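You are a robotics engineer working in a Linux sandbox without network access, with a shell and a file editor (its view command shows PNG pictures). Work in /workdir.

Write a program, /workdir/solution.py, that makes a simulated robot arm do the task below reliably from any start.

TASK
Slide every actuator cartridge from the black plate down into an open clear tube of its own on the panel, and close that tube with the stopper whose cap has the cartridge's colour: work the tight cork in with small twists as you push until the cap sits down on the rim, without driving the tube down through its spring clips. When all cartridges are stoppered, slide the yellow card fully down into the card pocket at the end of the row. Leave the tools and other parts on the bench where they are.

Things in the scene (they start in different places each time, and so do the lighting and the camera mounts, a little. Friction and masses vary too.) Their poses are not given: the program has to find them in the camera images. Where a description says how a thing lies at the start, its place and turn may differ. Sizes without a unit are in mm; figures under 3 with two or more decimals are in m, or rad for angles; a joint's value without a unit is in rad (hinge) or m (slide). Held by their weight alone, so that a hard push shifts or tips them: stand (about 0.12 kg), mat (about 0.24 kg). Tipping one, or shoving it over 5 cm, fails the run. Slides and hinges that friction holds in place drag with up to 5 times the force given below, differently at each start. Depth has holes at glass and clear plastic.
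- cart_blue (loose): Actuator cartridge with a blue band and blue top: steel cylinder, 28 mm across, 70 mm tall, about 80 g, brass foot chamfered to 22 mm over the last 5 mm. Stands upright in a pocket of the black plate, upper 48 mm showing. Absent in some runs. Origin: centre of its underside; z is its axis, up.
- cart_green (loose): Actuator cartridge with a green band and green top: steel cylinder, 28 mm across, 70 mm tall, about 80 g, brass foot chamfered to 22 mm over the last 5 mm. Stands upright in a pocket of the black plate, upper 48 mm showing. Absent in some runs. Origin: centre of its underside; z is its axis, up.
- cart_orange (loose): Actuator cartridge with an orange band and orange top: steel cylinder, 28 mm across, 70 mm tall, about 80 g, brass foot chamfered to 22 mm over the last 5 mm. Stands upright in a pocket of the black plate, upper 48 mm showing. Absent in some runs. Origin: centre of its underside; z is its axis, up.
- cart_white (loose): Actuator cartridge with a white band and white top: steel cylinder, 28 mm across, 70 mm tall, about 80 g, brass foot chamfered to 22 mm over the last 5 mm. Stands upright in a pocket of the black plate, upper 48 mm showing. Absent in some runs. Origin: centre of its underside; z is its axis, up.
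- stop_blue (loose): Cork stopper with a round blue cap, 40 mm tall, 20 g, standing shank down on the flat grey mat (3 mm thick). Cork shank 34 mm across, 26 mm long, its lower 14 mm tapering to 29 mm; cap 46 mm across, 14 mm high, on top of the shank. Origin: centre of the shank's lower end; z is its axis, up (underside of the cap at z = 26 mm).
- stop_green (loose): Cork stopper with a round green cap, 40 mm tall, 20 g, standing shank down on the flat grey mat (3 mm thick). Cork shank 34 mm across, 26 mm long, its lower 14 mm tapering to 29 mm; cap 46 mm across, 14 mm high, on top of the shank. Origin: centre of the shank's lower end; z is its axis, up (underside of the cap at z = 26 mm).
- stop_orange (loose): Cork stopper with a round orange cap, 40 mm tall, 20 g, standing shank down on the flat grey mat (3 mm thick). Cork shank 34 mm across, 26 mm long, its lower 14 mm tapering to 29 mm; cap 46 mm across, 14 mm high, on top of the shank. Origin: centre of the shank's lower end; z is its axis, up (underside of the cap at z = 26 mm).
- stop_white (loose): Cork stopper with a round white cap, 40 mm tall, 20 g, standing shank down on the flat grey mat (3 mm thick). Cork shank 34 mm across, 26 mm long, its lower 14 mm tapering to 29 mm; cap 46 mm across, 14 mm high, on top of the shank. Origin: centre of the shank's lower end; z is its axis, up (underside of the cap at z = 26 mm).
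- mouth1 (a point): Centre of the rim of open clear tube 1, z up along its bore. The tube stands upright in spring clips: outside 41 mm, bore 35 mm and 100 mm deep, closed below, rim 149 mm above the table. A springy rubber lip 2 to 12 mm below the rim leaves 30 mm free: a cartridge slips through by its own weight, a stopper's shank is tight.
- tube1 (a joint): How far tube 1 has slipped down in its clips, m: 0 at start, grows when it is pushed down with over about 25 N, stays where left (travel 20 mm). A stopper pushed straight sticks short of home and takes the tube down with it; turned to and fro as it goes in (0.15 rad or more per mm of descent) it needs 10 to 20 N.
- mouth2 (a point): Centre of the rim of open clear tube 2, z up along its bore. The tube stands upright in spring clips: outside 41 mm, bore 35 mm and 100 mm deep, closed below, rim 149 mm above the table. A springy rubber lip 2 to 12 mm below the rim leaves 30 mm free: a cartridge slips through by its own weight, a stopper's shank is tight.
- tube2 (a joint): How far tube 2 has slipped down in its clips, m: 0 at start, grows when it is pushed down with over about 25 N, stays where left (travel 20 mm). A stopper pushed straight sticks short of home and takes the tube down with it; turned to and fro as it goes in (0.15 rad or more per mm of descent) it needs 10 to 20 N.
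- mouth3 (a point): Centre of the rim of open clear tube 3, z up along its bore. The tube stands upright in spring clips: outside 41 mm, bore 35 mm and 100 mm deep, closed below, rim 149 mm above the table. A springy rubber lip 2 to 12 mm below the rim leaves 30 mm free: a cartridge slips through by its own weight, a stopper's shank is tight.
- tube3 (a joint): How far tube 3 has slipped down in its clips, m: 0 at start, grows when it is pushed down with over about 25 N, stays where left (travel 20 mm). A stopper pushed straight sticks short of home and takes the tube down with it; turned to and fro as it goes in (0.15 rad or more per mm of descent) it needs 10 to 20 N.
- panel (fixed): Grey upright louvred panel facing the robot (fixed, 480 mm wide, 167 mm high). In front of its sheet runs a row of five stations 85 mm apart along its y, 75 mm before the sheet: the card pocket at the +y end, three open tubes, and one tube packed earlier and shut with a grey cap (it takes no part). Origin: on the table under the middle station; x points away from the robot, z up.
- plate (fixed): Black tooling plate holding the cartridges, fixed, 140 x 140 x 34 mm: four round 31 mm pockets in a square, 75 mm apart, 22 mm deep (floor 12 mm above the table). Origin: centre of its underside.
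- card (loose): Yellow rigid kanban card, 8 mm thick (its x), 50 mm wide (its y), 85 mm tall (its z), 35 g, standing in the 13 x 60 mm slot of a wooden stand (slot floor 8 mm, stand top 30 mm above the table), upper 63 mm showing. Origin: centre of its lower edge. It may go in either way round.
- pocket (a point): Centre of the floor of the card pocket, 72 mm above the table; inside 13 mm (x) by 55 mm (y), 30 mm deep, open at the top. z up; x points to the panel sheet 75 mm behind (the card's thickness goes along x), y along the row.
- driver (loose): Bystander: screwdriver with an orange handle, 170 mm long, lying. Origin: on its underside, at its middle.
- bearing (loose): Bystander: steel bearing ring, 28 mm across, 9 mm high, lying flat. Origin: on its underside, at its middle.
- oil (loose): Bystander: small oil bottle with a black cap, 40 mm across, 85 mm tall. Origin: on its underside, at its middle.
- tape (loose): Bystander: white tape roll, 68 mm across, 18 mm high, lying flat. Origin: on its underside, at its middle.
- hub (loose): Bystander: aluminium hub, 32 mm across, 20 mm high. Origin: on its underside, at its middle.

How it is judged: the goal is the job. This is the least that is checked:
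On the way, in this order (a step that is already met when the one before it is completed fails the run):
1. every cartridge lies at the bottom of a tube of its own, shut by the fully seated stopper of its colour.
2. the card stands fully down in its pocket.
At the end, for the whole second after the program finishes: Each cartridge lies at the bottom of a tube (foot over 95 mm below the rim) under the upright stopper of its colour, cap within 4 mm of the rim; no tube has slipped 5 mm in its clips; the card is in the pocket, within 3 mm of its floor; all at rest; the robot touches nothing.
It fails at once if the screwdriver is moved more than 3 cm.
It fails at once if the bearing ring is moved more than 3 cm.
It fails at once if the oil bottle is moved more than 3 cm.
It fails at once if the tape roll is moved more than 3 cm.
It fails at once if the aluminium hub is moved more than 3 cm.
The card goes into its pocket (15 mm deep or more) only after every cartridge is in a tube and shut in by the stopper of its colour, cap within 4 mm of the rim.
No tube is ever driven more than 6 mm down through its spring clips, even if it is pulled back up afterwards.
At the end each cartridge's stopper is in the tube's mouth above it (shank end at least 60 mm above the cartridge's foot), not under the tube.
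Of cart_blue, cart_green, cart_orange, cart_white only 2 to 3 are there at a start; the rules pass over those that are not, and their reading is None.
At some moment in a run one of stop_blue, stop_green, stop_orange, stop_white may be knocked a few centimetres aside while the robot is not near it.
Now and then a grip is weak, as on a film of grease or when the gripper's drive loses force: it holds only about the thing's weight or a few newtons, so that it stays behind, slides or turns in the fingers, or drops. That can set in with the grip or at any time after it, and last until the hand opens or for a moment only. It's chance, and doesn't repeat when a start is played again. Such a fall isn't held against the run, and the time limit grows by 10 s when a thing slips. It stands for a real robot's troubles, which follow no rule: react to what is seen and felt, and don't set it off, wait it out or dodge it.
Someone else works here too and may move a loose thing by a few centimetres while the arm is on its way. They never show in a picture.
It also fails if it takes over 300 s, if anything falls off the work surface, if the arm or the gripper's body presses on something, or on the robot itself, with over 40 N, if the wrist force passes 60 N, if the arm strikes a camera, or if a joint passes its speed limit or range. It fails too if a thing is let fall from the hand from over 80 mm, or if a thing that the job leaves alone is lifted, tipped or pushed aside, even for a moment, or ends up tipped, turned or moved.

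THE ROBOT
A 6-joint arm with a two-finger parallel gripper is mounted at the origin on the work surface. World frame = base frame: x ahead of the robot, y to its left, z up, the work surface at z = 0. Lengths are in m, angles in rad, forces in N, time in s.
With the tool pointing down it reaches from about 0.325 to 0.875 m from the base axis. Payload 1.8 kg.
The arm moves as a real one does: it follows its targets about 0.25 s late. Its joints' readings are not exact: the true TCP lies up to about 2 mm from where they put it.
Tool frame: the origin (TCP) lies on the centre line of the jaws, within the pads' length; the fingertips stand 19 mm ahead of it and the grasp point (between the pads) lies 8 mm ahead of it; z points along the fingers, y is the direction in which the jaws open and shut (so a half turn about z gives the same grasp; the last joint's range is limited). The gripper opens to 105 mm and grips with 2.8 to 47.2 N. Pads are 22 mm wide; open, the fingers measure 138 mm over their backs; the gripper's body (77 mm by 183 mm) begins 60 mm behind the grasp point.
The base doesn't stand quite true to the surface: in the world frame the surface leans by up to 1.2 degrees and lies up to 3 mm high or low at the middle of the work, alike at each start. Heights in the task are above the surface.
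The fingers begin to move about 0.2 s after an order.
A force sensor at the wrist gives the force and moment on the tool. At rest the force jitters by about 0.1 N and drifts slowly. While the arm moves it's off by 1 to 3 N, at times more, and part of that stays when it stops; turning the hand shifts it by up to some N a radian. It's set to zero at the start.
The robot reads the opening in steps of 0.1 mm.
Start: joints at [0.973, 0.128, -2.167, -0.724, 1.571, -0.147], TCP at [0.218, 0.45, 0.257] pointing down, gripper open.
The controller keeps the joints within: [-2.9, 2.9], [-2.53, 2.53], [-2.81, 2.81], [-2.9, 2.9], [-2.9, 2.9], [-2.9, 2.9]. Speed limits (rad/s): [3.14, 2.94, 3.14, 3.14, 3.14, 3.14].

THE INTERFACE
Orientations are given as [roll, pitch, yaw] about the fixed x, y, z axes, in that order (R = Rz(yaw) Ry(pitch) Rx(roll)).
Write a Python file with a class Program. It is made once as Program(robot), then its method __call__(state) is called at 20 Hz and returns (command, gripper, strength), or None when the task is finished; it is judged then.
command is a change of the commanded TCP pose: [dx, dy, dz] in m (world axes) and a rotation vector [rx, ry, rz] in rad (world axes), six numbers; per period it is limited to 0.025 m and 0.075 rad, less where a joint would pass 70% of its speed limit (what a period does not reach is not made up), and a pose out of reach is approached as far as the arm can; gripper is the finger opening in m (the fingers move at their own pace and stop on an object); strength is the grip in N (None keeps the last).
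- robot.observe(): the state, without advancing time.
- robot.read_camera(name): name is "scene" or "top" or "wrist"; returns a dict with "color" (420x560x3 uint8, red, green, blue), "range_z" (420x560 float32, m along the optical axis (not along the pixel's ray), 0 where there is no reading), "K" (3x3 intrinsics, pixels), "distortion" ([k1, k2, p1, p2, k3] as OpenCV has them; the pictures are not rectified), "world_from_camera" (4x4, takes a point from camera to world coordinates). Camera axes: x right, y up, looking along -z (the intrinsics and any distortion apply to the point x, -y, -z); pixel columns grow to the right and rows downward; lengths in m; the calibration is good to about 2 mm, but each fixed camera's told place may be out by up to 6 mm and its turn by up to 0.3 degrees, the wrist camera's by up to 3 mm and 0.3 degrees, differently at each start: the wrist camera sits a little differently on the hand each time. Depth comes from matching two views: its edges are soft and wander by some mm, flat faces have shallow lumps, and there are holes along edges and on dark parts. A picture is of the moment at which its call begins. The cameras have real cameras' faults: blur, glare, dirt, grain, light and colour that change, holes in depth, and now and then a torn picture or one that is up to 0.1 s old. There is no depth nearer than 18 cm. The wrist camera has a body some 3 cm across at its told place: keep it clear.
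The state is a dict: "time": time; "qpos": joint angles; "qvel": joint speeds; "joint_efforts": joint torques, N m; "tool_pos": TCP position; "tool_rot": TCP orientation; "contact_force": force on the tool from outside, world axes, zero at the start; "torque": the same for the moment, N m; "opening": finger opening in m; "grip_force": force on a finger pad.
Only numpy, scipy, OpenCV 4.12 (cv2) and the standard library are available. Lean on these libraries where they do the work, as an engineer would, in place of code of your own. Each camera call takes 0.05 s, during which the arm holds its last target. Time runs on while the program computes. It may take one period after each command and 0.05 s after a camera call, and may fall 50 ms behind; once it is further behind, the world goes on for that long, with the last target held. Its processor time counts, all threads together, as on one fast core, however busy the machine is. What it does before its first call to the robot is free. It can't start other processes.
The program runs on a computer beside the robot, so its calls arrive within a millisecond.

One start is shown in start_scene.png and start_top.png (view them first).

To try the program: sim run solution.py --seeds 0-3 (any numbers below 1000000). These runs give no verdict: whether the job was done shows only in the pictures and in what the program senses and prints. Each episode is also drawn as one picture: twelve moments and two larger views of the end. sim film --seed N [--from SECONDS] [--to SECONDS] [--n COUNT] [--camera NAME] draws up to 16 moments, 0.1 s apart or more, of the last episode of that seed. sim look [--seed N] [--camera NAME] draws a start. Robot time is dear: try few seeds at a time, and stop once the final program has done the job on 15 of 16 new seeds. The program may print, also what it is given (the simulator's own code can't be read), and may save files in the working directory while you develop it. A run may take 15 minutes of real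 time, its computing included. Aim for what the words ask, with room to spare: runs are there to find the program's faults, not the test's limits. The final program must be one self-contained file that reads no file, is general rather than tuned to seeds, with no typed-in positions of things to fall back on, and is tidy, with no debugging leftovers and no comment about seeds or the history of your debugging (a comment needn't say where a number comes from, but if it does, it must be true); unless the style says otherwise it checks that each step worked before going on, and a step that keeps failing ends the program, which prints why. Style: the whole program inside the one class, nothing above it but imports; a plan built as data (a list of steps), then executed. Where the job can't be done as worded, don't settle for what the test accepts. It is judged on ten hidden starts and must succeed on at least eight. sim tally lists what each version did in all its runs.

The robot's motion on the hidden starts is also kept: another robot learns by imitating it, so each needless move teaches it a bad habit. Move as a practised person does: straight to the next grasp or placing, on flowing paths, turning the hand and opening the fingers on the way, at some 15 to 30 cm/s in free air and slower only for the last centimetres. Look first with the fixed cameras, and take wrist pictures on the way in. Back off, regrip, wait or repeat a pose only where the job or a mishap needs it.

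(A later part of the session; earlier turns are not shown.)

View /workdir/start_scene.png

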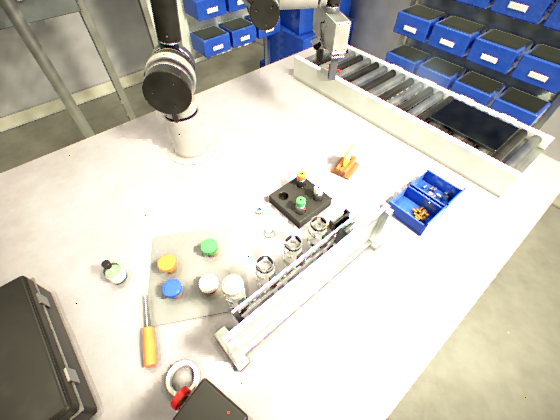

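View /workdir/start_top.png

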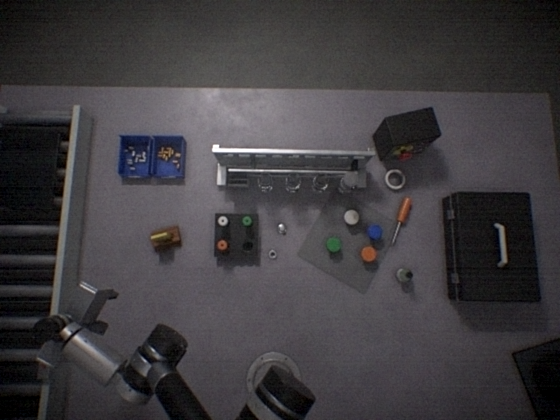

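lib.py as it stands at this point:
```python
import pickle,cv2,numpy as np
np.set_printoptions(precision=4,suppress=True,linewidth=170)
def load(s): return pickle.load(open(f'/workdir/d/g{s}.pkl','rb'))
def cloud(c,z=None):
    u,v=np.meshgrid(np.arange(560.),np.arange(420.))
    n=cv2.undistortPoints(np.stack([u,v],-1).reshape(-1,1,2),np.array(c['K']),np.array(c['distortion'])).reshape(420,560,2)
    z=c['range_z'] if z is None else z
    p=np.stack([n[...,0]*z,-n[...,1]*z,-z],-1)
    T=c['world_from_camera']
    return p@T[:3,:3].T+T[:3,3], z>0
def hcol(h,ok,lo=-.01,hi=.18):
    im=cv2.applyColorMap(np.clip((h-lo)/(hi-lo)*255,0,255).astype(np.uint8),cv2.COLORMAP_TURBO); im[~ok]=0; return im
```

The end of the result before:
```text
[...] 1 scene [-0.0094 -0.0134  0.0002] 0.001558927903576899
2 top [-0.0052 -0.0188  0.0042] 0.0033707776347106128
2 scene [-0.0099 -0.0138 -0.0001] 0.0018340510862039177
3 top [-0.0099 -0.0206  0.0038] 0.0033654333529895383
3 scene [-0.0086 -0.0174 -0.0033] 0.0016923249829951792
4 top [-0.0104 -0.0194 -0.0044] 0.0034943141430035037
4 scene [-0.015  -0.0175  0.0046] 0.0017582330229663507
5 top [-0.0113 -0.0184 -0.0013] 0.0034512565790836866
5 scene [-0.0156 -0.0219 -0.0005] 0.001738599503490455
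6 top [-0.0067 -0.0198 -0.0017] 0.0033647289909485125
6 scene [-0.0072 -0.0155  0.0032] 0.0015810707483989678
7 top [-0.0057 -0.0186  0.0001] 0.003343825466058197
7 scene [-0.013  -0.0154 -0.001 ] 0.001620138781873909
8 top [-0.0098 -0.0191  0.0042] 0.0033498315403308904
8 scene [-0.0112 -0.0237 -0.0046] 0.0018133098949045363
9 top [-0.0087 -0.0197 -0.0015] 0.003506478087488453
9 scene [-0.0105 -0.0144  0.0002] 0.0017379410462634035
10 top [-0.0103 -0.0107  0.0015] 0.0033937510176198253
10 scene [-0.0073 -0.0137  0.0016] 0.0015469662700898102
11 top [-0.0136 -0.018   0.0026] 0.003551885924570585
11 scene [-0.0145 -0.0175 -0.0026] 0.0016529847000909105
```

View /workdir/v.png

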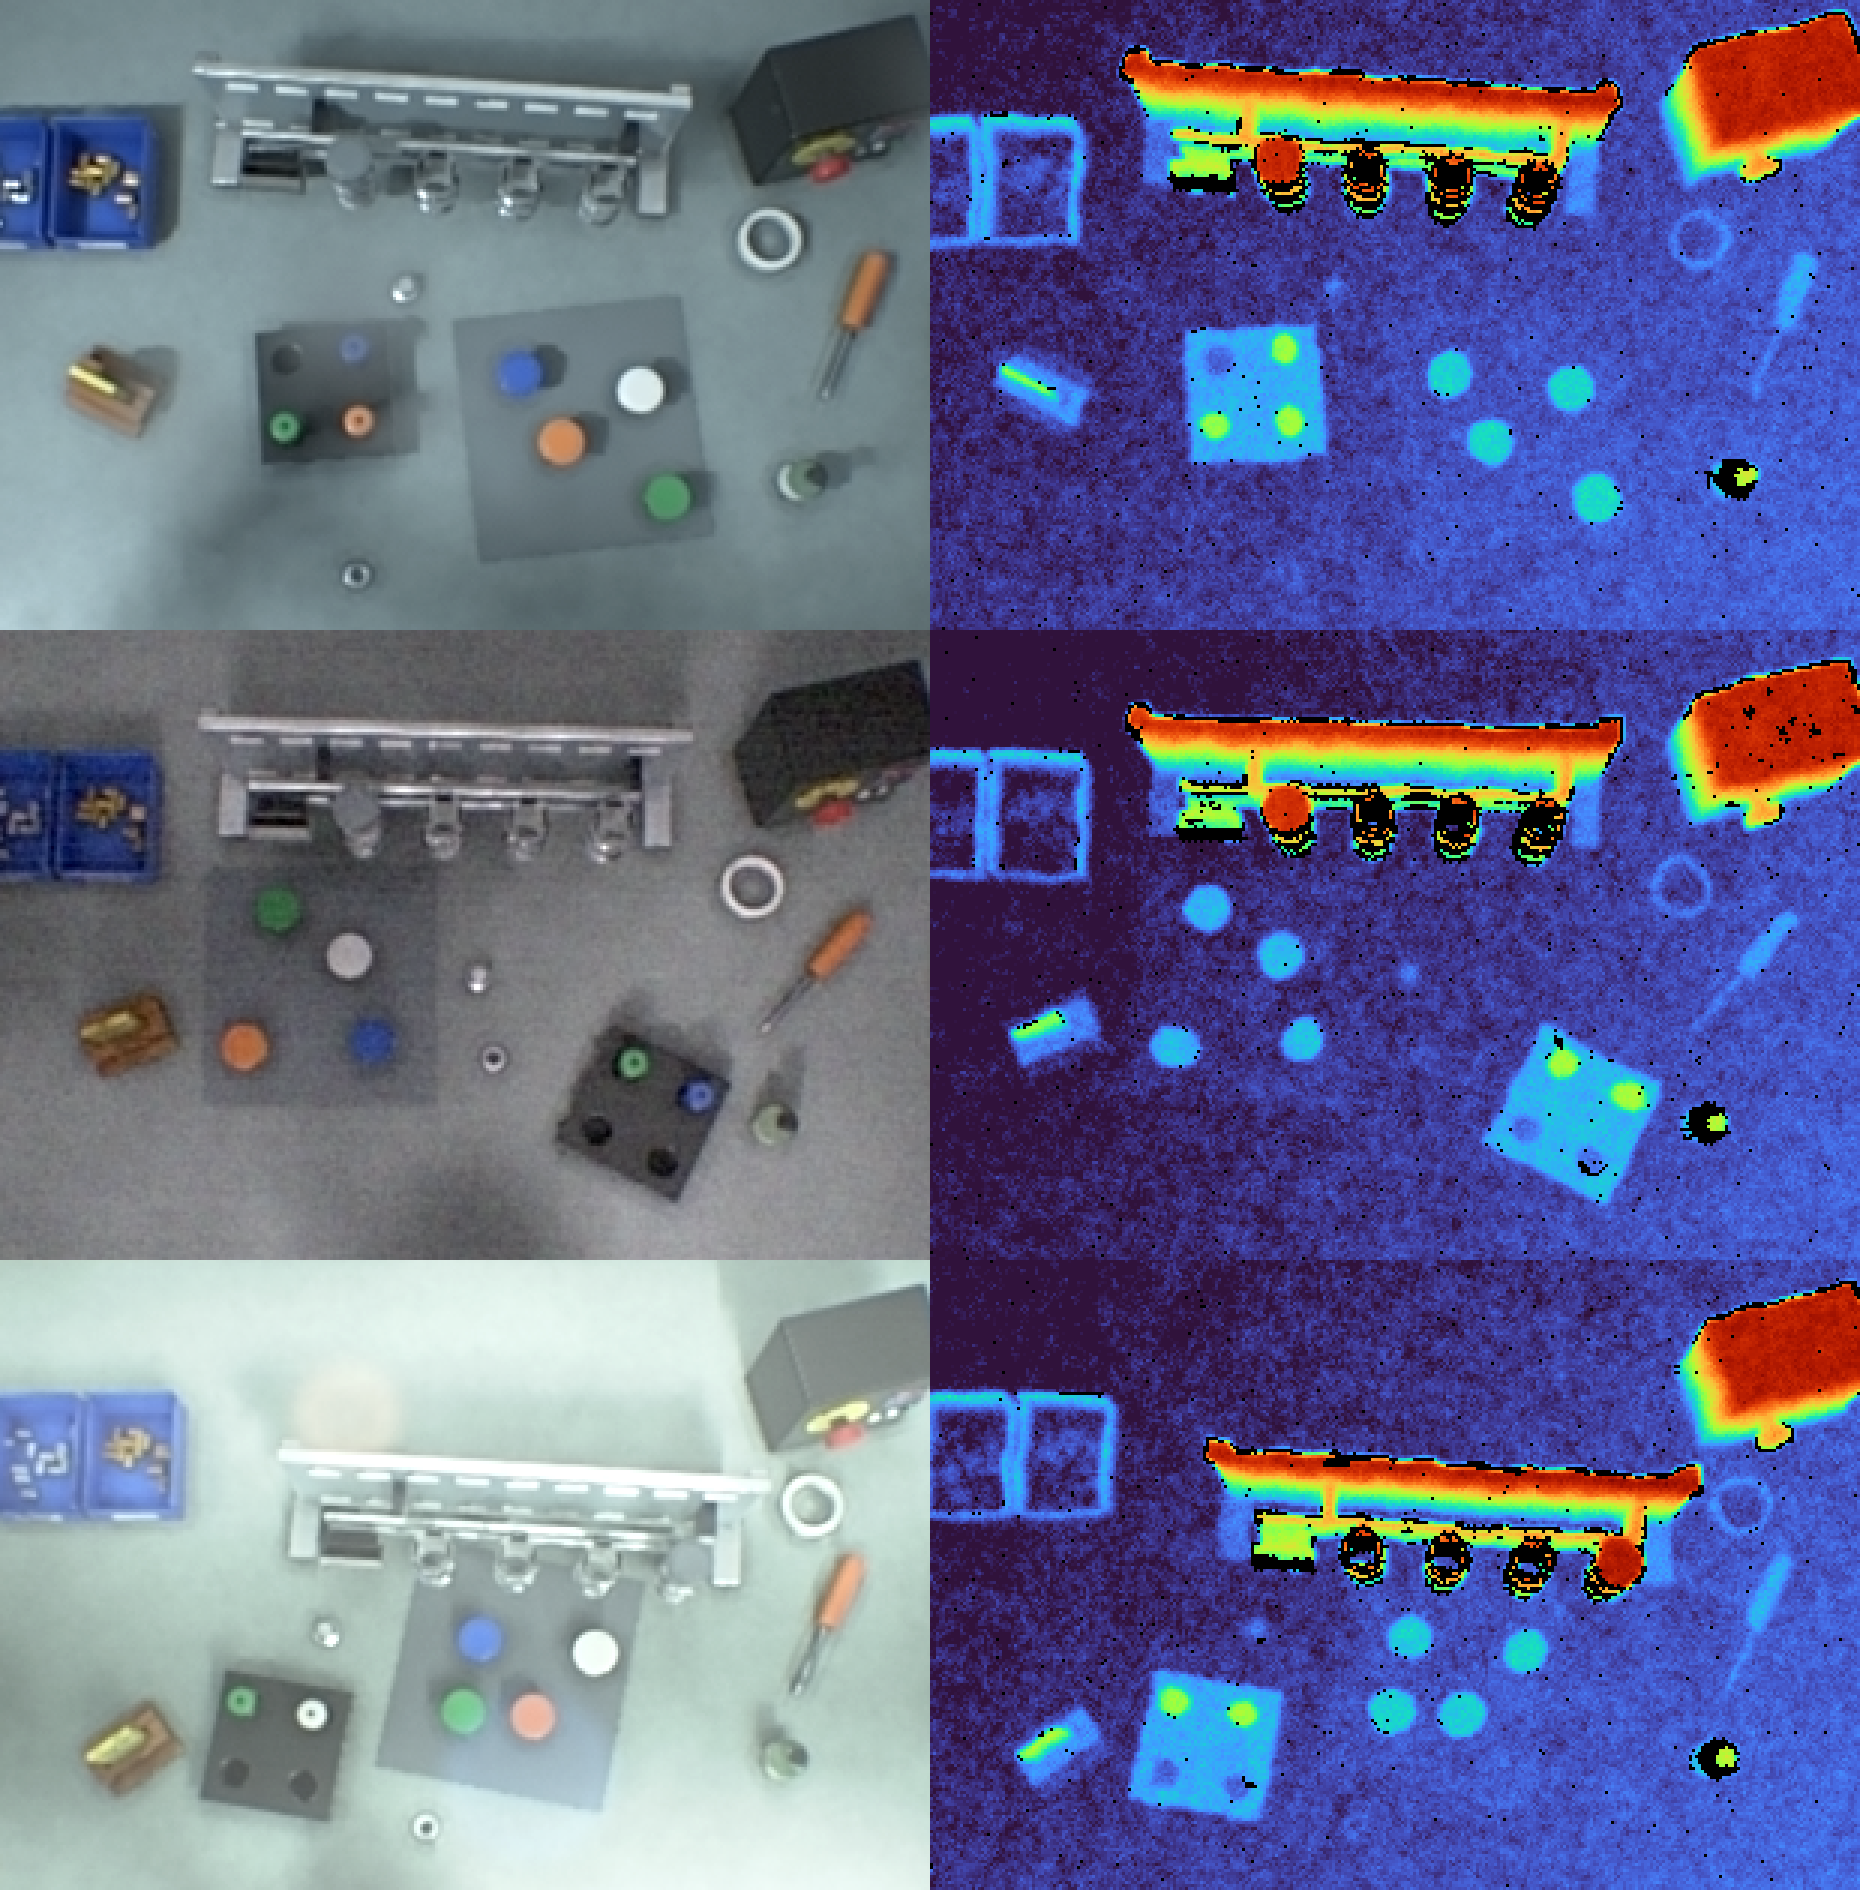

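```bash
cd /workdir; cat > coarse.py <<'E'
from lib import *
def fused(cs):
    Z=np.stack([c['range_z'] for c in cs]); n=(Z>0).sum(0)
    z=np.where(n>=2,Z.sum(0)/np.maximum(n,1),0)
    return cloud(cs[0],z)
def plane(P,ok):
    m=ok&(P[...,0]>.25)&(P[...,0]<.75)&(abs(P[...,1])<.4)&(abs(P[...,2])<.025)
    Q=P[m][::5]
    for i in range(4):
        A=np.c_[Q[:,:2],np.ones(len(Q))]; w=np.linalg.lstsq(A,Q[:,2],rcond=None)[0]; r=Q[:,2]-A@w; Q=Q[abs(r)<2.2*r.std()]
    return w
def level(P,w):
    n=np.array([-w[0],-w[1],1]);n/=np.linalg.norm(n); x=np.cross([0,1,0],n);x/=np.linalg.norm(x)
    R=np.c_[x,np.cross(n,x),n]
    return (P-[0,0,w[2]])@R
def blobs(m,minpx=15):
    n,l,st,_=cv2.connectedComponentsWithStats(m.astype(np.uint8))
    return [l==i for i in range(1,n) if st[i,4]>=minpx]
def panel(P,ok):
    h=P[...,2]
    for b in blobs(ok&(h>.15)&(h<.185),200):
        Q=P[b][:,:2]; (c,(a,bb),ang)=cv2.minAreaRect((Q*1000).astype(np.float32))
        if abs(max(a,bb)-485)<40 and min(a,bb)<70:
            d=np.linalg.svd(Q-Q.mean(0),full_matrices=False)[2][0]; d*=np.sign(d[1])
            t=Q@d; mid=(np.percentile(t,1)+np.percentile(t,99))/2
            x=np.array([d[1],-d[0]])
            return x*np.median(Q@x)+d*mid,np.arctan2(x[1],x[0]),max(a,bb),min(a,bb)
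if __name__=='__main__':
    acc=[];side=[]
    for s in range(12):
        g=load(s); P,ok=fused(g['top']); w=plane(P,ok); P=level(P,w)
        c,a,L,W=panel(P,ok); R=np.array([[np.cos(a),-np.sin(a)],[np.sin(a),np.cos(a)]])
        Q=P.copy(); Q[...,:2]=(P[...,:2]-c)@R
        m=ok&(Q[...,2]>.152)&(Q[...,2]<.18)&(Q[...,0]<-.045)&(Q[...,0]>-.13)&(abs(Q[...,1])<.25)
        b=max(blobs(m),key=np.sum)
        print(s,c,round(a,3),round(L),round(W),'cap',Q[b].mean(0),b.sum())
        acc.append(Q[ok&(abs(Q[...,0]+.04)<.1)&(abs(Q[...,1])<.27)])
        h=P[...,2]; reg=ok&(P[...,0]>.2)&(P[...,0]<.8)&(abs(P[...,1])<.45)&~((Q[...,0]>-.115)&(abs(Q[...,1])<.26))
        for lo,hi in [(.028,.06),(.06,.11)]:
            for b in blobs(reg&(h>lo)&(h<hi),25):
                r=cv2.minAreaRect((P[b][:,:2]*1000).astype(np.float32))
                if s in(0,6,11): print('   ',lo,P[b].mean(0),np.round(r[1]),b.sum(),np.median(g['top'][0]['color'][b],0))
    A=np.vstack(acc); im=np.zeros((900,1100,3),np.uint8)
    col=hcol(A[:,2][:,None],np.ones((len(A),1),bool))[:,0]
    o=np.argsort(A[:,2]); A=A[o]; col=col[o]
    im[((.06-A[:,0])*2000).astype(int),((.27-A[:,1])*2000).astype(int)]=col
    im[np.clip(((.44-A[:,2])*2000).astype(int),0,899),((.06-A[:,0])*2000).astype(int)]=col
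    m=A[:,1]>.145; m&=A[:,1]<.195
    im[np.clip(((.44-A[m,2])*2000).astype(int),0,899),((.06-A[m,0])*2000).astype(int)+500]=col[m]
    cv2.imwrite('v.png',im)
E
python3 coarse.py
```

View /workdir/v.png

```text
0 [ 0.7686 -0.0071] -0.079 490 27 cap [-0.0813  0.0833  0.1609] 165
    0.028 [ 0.7461 -0.3553  0.0438] [110.  42.] 132 [43. 52. 53.]
    0.028 [0.7381 0.3855 0.0396] [144. 142.] 592 [ 44.  70. 128.]
    0.028 [0.4826 0.1159 0.0338] [138. 140.] 1515 [72. 80. 83.]
    0.028 [ 0.5023 -0.0885  0.0399] [38. 46.] 157 [ 72. 107. 182.]
    0.028 [0.4888 0.3406 0.0345] [91. 32.] 179 [133. 121.  88.]
    0.028 [ 0.4864 -0.2142  0.0392] [42. 44.] 159 [218. 235. 236.]
    0.028 [ 0.4315 -0.1286  0.0398] [44. 43.] 166 [198. 140. 103.]
    0.028 [ 0.3717 -0.2382  0.0396] [44. 44.] 180 [ 82. 143. 103.]
    0.06 [ 0.7388 -0.3718  0.0878] [133.  64.] 307 [43. 52. 53.]
    0.06 [0.5243 0.0824 0.0756] [31. 22.] 66 [103. 120. 145.]
    0.06 [0.4935 0.3465 0.0739] [57.  7.] 47 [221. 217. 163.]
    0.06 [0.4495 0.0772 0.0764] [25. 27.] 69 [178. 138. 115.]
    0.06 [0.4449 0.1516 0.0746] [28. 25.] 71 [ 86. 133. 106.]
    0.06 [ 0.3908 -0.3814  0.0793] [18. 26.] 39 [58. 71. 70.]
1 [ 0.7476 -0.0246] 0.076 492 28 cap [-0.0788 -0.1697  0.1609] 159
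2 [ 0.7728 -0.0199] -0.065 491 26 cap [-0.0807  0.0825  0.1609] 157
3 [0.7455 0.0209] 0.016 488 26 cap [-0.0812  0.0005  0.1603] 139
4 [0.6916 0.0149] -0.071 485 30 cap [-0.0797 -0.1715  0.1595] 161
5 [0.6938 0.0076] -0.039 490 27 cap [-0.0806 -0.0862  0.1606] 159
6 [ 0.7601 -0.0093] -0.017 486 27 cap [-0.0809  0.0842  0.1606] 166
    0.028 [ 0.7445 -0.3597  0.0439] [108.  44.] 127 [50. 49. 49.]
    0.028 [0.7312 0.3834 0.0389] [139. 140.] 551 [35. 49. 97.]
    0.028 [0.6066 0.1688 0.0396] [43. 43.] 152 [56. 94. 66.]
    0.028 [0.5565 0.0898 0.0397] [45. 44.] 161 [161. 156. 161.]
    0.028 [0.4698 0.3341 0.0356] [36. 83.] 133 [95. 67. 40.]
    0.028 [0.4656 0.0635 0.0405] [39. 38.] 133 [ 50.  67. 124.]
    0.028 [0.4566 0.1988 0.0397] [46. 40.] 158 [168. 104.  72.]
    0.028 [ 0.3912 -0.223   0.0341] [139. 139.] 1515 [68. 66. 69.]
    0.06 [ 0.7355 -0.3761  0.0887] [134.  62.] 300 [55. 50. 49.]
    0.06 [0.4731 0.333  0.0772] [16. 52.] 78 [128.  107.5  68.5]
    0.06 [ 0.4418 -0.2048  0.076 ] [25. 28.] 71 [ 97. 134. 104.]
    0.06 [ 0.4102 -0.2728  0.0762] [28. 29.] 78 [ 77.  88. 139.]
    0.06 [ 0.3832 -0.36    0.0817] [15. 21.] 30 [57.5 57.5 59. ]
7 [ 0.7625 -0.0066] -0.071 486 27 cap [-0.0805  0.0843  0.161 ] 162
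8 [ 0.7342 -0.0316] 0.043 488 24 cap [-0.0805 -0.0011  0.1609] 165
9 [0.6891 0.012 ] 0.041 492 26 cap [-0.08    0.0824  0.1616] 163
10 [0.7071 0.0153] -0.059 484 25 cap [-0.0802  0.0005  0.1602] 160
11 [ 0.6387 -0.0666] -0.073 489 27 cap [-0.0794 -0.1679  0.1602] 172
    0.028 [0.7214 0.3841 0.0388] [146. 142.] 513 [121. 149. 212.]
    0.028 [ 0.727  -0.3635  0.0439] [117.  38.] 105 [136. 147. 142.]
    0.028 [ 0.4933 -0.0247  0.0395] [41. 42.] 143 [121. 155. 225.]
    0.028 [ 0.4774 -0.148   0.0403] [41. 45.] 150 [244. 255. 249.]
    0.028 [0.3788 0.1917 0.0337] [140. 137.] 1440 [101. 109. 107.]
    0.028 [ 0.4137 -0.0051  0.0401] [43. 43.] 163 [129. 202. 153.]
    0.028 [ 0.4103 -0.0795  0.0385] [41. 46.] 161 [233. 186. 170.]
    0.028 [0.3765 0.3577 0.0369] [38. 82.] 120 [150.  143.  106.5]
    0.06 [ 0.7202 -0.3807  0.0883] [119.  58.] 267 [152. 148. 142.]
    0.06 [0.4226 0.2212 0.0755] [29. 26.] 70 [123.  169.5 136. ]
    0.06 [0.4091 0.1502 0.0757] [29. 25.] 69 [231. 247. 237.]
    0.06 [0.3788 0.356  0.0769] [14. 54.] 81 [201. 206. 147.]
    0.06 [ 0.3602 -0.3452  0.0793] [16. 19.] 34 [114.  130.5 122. ]
```

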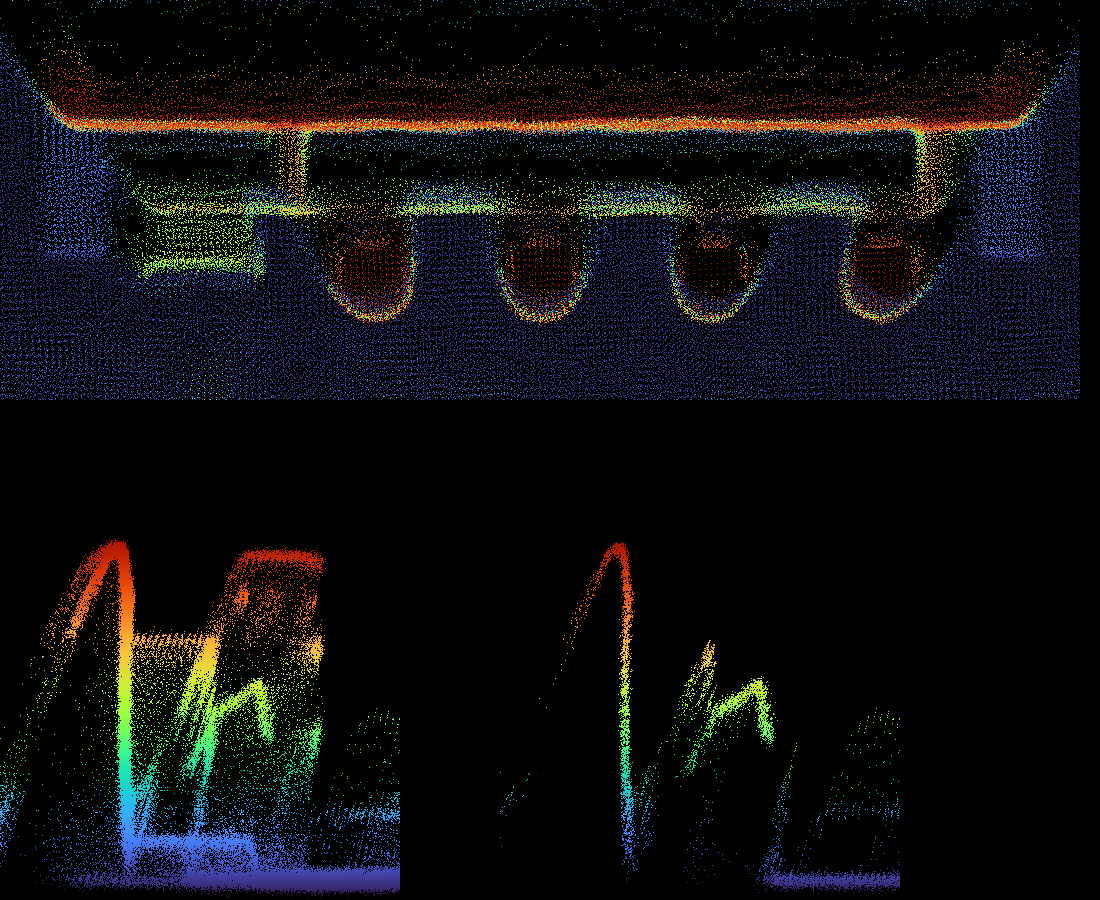

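```bash
cd /workdir; cat > ex1.py <<'E'
import sys; sys.path.insert(0,'/workdir')
import numpy as np, pickle
from scipy.spatial.transform import Rotation as Ro
import coarse as C
class Program:
    def __init__(s, robot):
        s.r=robot; s.log=[]; s.pics=[]
        s.top=[robot.read_camera('top') for _ in range(3)]
        s.st=robot.observe(); s.p=s.st['tool_pos'].copy(); s.R=Ro.from_euler('xyz',s.st['tool_rot']); s.g=.07; s.f=30; s.tag=''
        w=np.array([-.0105,-.017,.0053]); n=np.array([-w[0],-w[1],1]);n/=np.linalg.norm(n); x=np.cross([0,1,0],n);x/=np.linalg.norm(x)
        s.B=np.c_[x,np.cross(n,x),n]; s.o=np.array([0,0,w[2]])
        s.gen=s.run()
    def to(s,p,yaw):
        P=s.B@np.array(p)+s.o; R=Ro.from_matrix(s.B)*Ro.from_euler('xyz',[np.pi,0,yaw])
        c=np.r_[P-s.p,(R*s.R.inv()).as_rotvec()]; s.p=P; s.R=R; s.lp=np.array(p,float); s.ly=yaw
        return c
    def mv(s,p,yaw,v=.2,w=8):
        p0,y0=s.lp,s.ly; p=np.array(p); n=int(max(np.linalg.norm(p-p0)/v,abs(yaw-y0)/.7,.3)/.05)+1
        for i in range(1,n+1):
            t=i/n; t=t*t*(3-2*t); yield s.to(p0+(p-p0)*t,y0+(yaw-y0)*t)
        yield from s.wait(w)
    def wait(s,n):
        for i in range(n): yield np.zeros(6)
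    def pic(s,t):
        s.pics.append((t,s.r.observe(),s.r.read_camera('wrist')))
    def run(s):
        s.lp=(s.p-s.o)@s.B; s.ly=1.12
        a=-.079; X=np.array([np.cos(a),np.sin(a)]);Y=np.array([-X[1],X[0]]); c=np.array([.7686,-.0071])-.079*X
        cart=np.array([.4495,.0772]); stop=np.array([.4315,-.1286]); card=np.array([.4935,.3465])
        yield from s.mv([*card,.2],1.1); s.pic('card')
        yield from s.mv([*cart,.2],a); s.pic('cart_hi')
        yield from s.mv([*cart,.13],a); s.pic('cart_lo')
        yield from s.mv([*cart,.082],a); s.pic('cart_at')
        s.tag='close'; s.g=0; yield from s.wait(20); s.pic('cart_grip'); s.tag='lift'
        yield from s.mv([*cart,.25],a); s.pic('cart_held'); s.tag='carry'
        yield from s.mv([*(c-.06*X),.27],a); s.pic('row_pre')
        yield from s.mv([*c,.25],a); s.pic('row')
        yield from s.mv([*c,.225],a); s.pic('row_lo')
        s.tag='ins'
        for i in range(60):
            if np.linalg.norm(s.st['contact_force'])>12: break
            yield s.to(s.lp-[0,0,.0009],a)
        yield from s.wait(8); s.pic('in')
        if s.lp[2]<.18:
            s.tag='side'
            for d in [X,-X,Y,-Y]:
                for i in range(14):
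                    if np.linalg.norm(s.st['contact_force'])>12: break
                    yield s.to(s.lp+np.r_[d*.0003,0],a)
                yield from s.mv([*c,s.lp[2]],a,w=3)
            s.g=.05; s.tag='rel'; yield from s.wait(14); s.pic('rel')
            yield from s.mv([*c,.24],a); s.pic('after')
            s.g=.07
            yield from s.mv([*stop,.18],a); s.pic('stop_hi')
            yield from s.mv([*stop,.11],a); s.pic('stop_lo')
            yield from s.mv([*stop,.047],a); s.pic('stop_at')
            s.tag='close'; s.g=0; s.f=45; yield from s.wait(20); s.pic('stop_grip'); s.tag='lift'
            yield from s.mv([*stop,.22],a); s.pic('stop_held')
            yield from s.mv([*c,.21],a); s.pic('stop_row')
            yield from s.mv([*c,.195],a); s.tag='twist'
            ph=0;d=1
            for i in range(160):
                F=s.st['contact_force'][2]
                if abs(ph)>=.29: d=-np.sign(ph)
                ph+=d*.06
                dz=np.clip((20-F)*.00004,-.0003,.00025)
                if s.lp[2]<.162: break
                yield s.to(s.lp-[0,0,dz],a+ph)
            s.tag='end'; yield from s.wait(8); s.g=.07; yield from s.wait(14); s.pic('seated')
            yield from s.mv([*c,.24],a); s.pic('after2')
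            yield from s.mv([*(c+.17*Y),.24],a); s.pic('pocket0')
            yield from s.mv([*(c+.17*Y),.22],a+np.pi/2); s.pic('pocket90')
    def __call__(s,st):
        s.st=st
        c=next(s.gen,None)
        s.log.append((s.tag,st,s.p.copy(),s.R.as_euler('xyz'),s.g))
        if c is None:
            pickle.dump((s.log,s.pics,s.top),open('/workdir/d/ex1.pkl','wb')); return None
        return c,s.g,s.f
E
sim run ex1.py --seeds 0; python3 - <<'E'
from lib import *
log,pics,top=pickle.load(open('d/ex1.pkl','rb'))
ims=[]
for t,st,c in pics:
    im=c['color'][...,::-1].copy(); cv2.putText(im,t,(5,20),0,.7,(0,0,255),2); ims.append(im)
while len(ims)%12: ims.append(ims[0]*0)
for k in range(len(ims)//12):
    cv2.imwrite(f'v{k}.png',np.vstack([np.hstack(ims[k*12+i*3:k*12+i*3+3]) for i in range(4)]))
E
```

View /workdir/v0.png

```text
seed 0: ran (43.2 s)
  peaks (forces smoothed over 0.04 s; joint_speed as a share of its limit): {'wrist_N': 27.11, 'joint_speed': 0.38}
seed 0 drawn, picture: /workdir/pics/film_15_0.png
1 run
```

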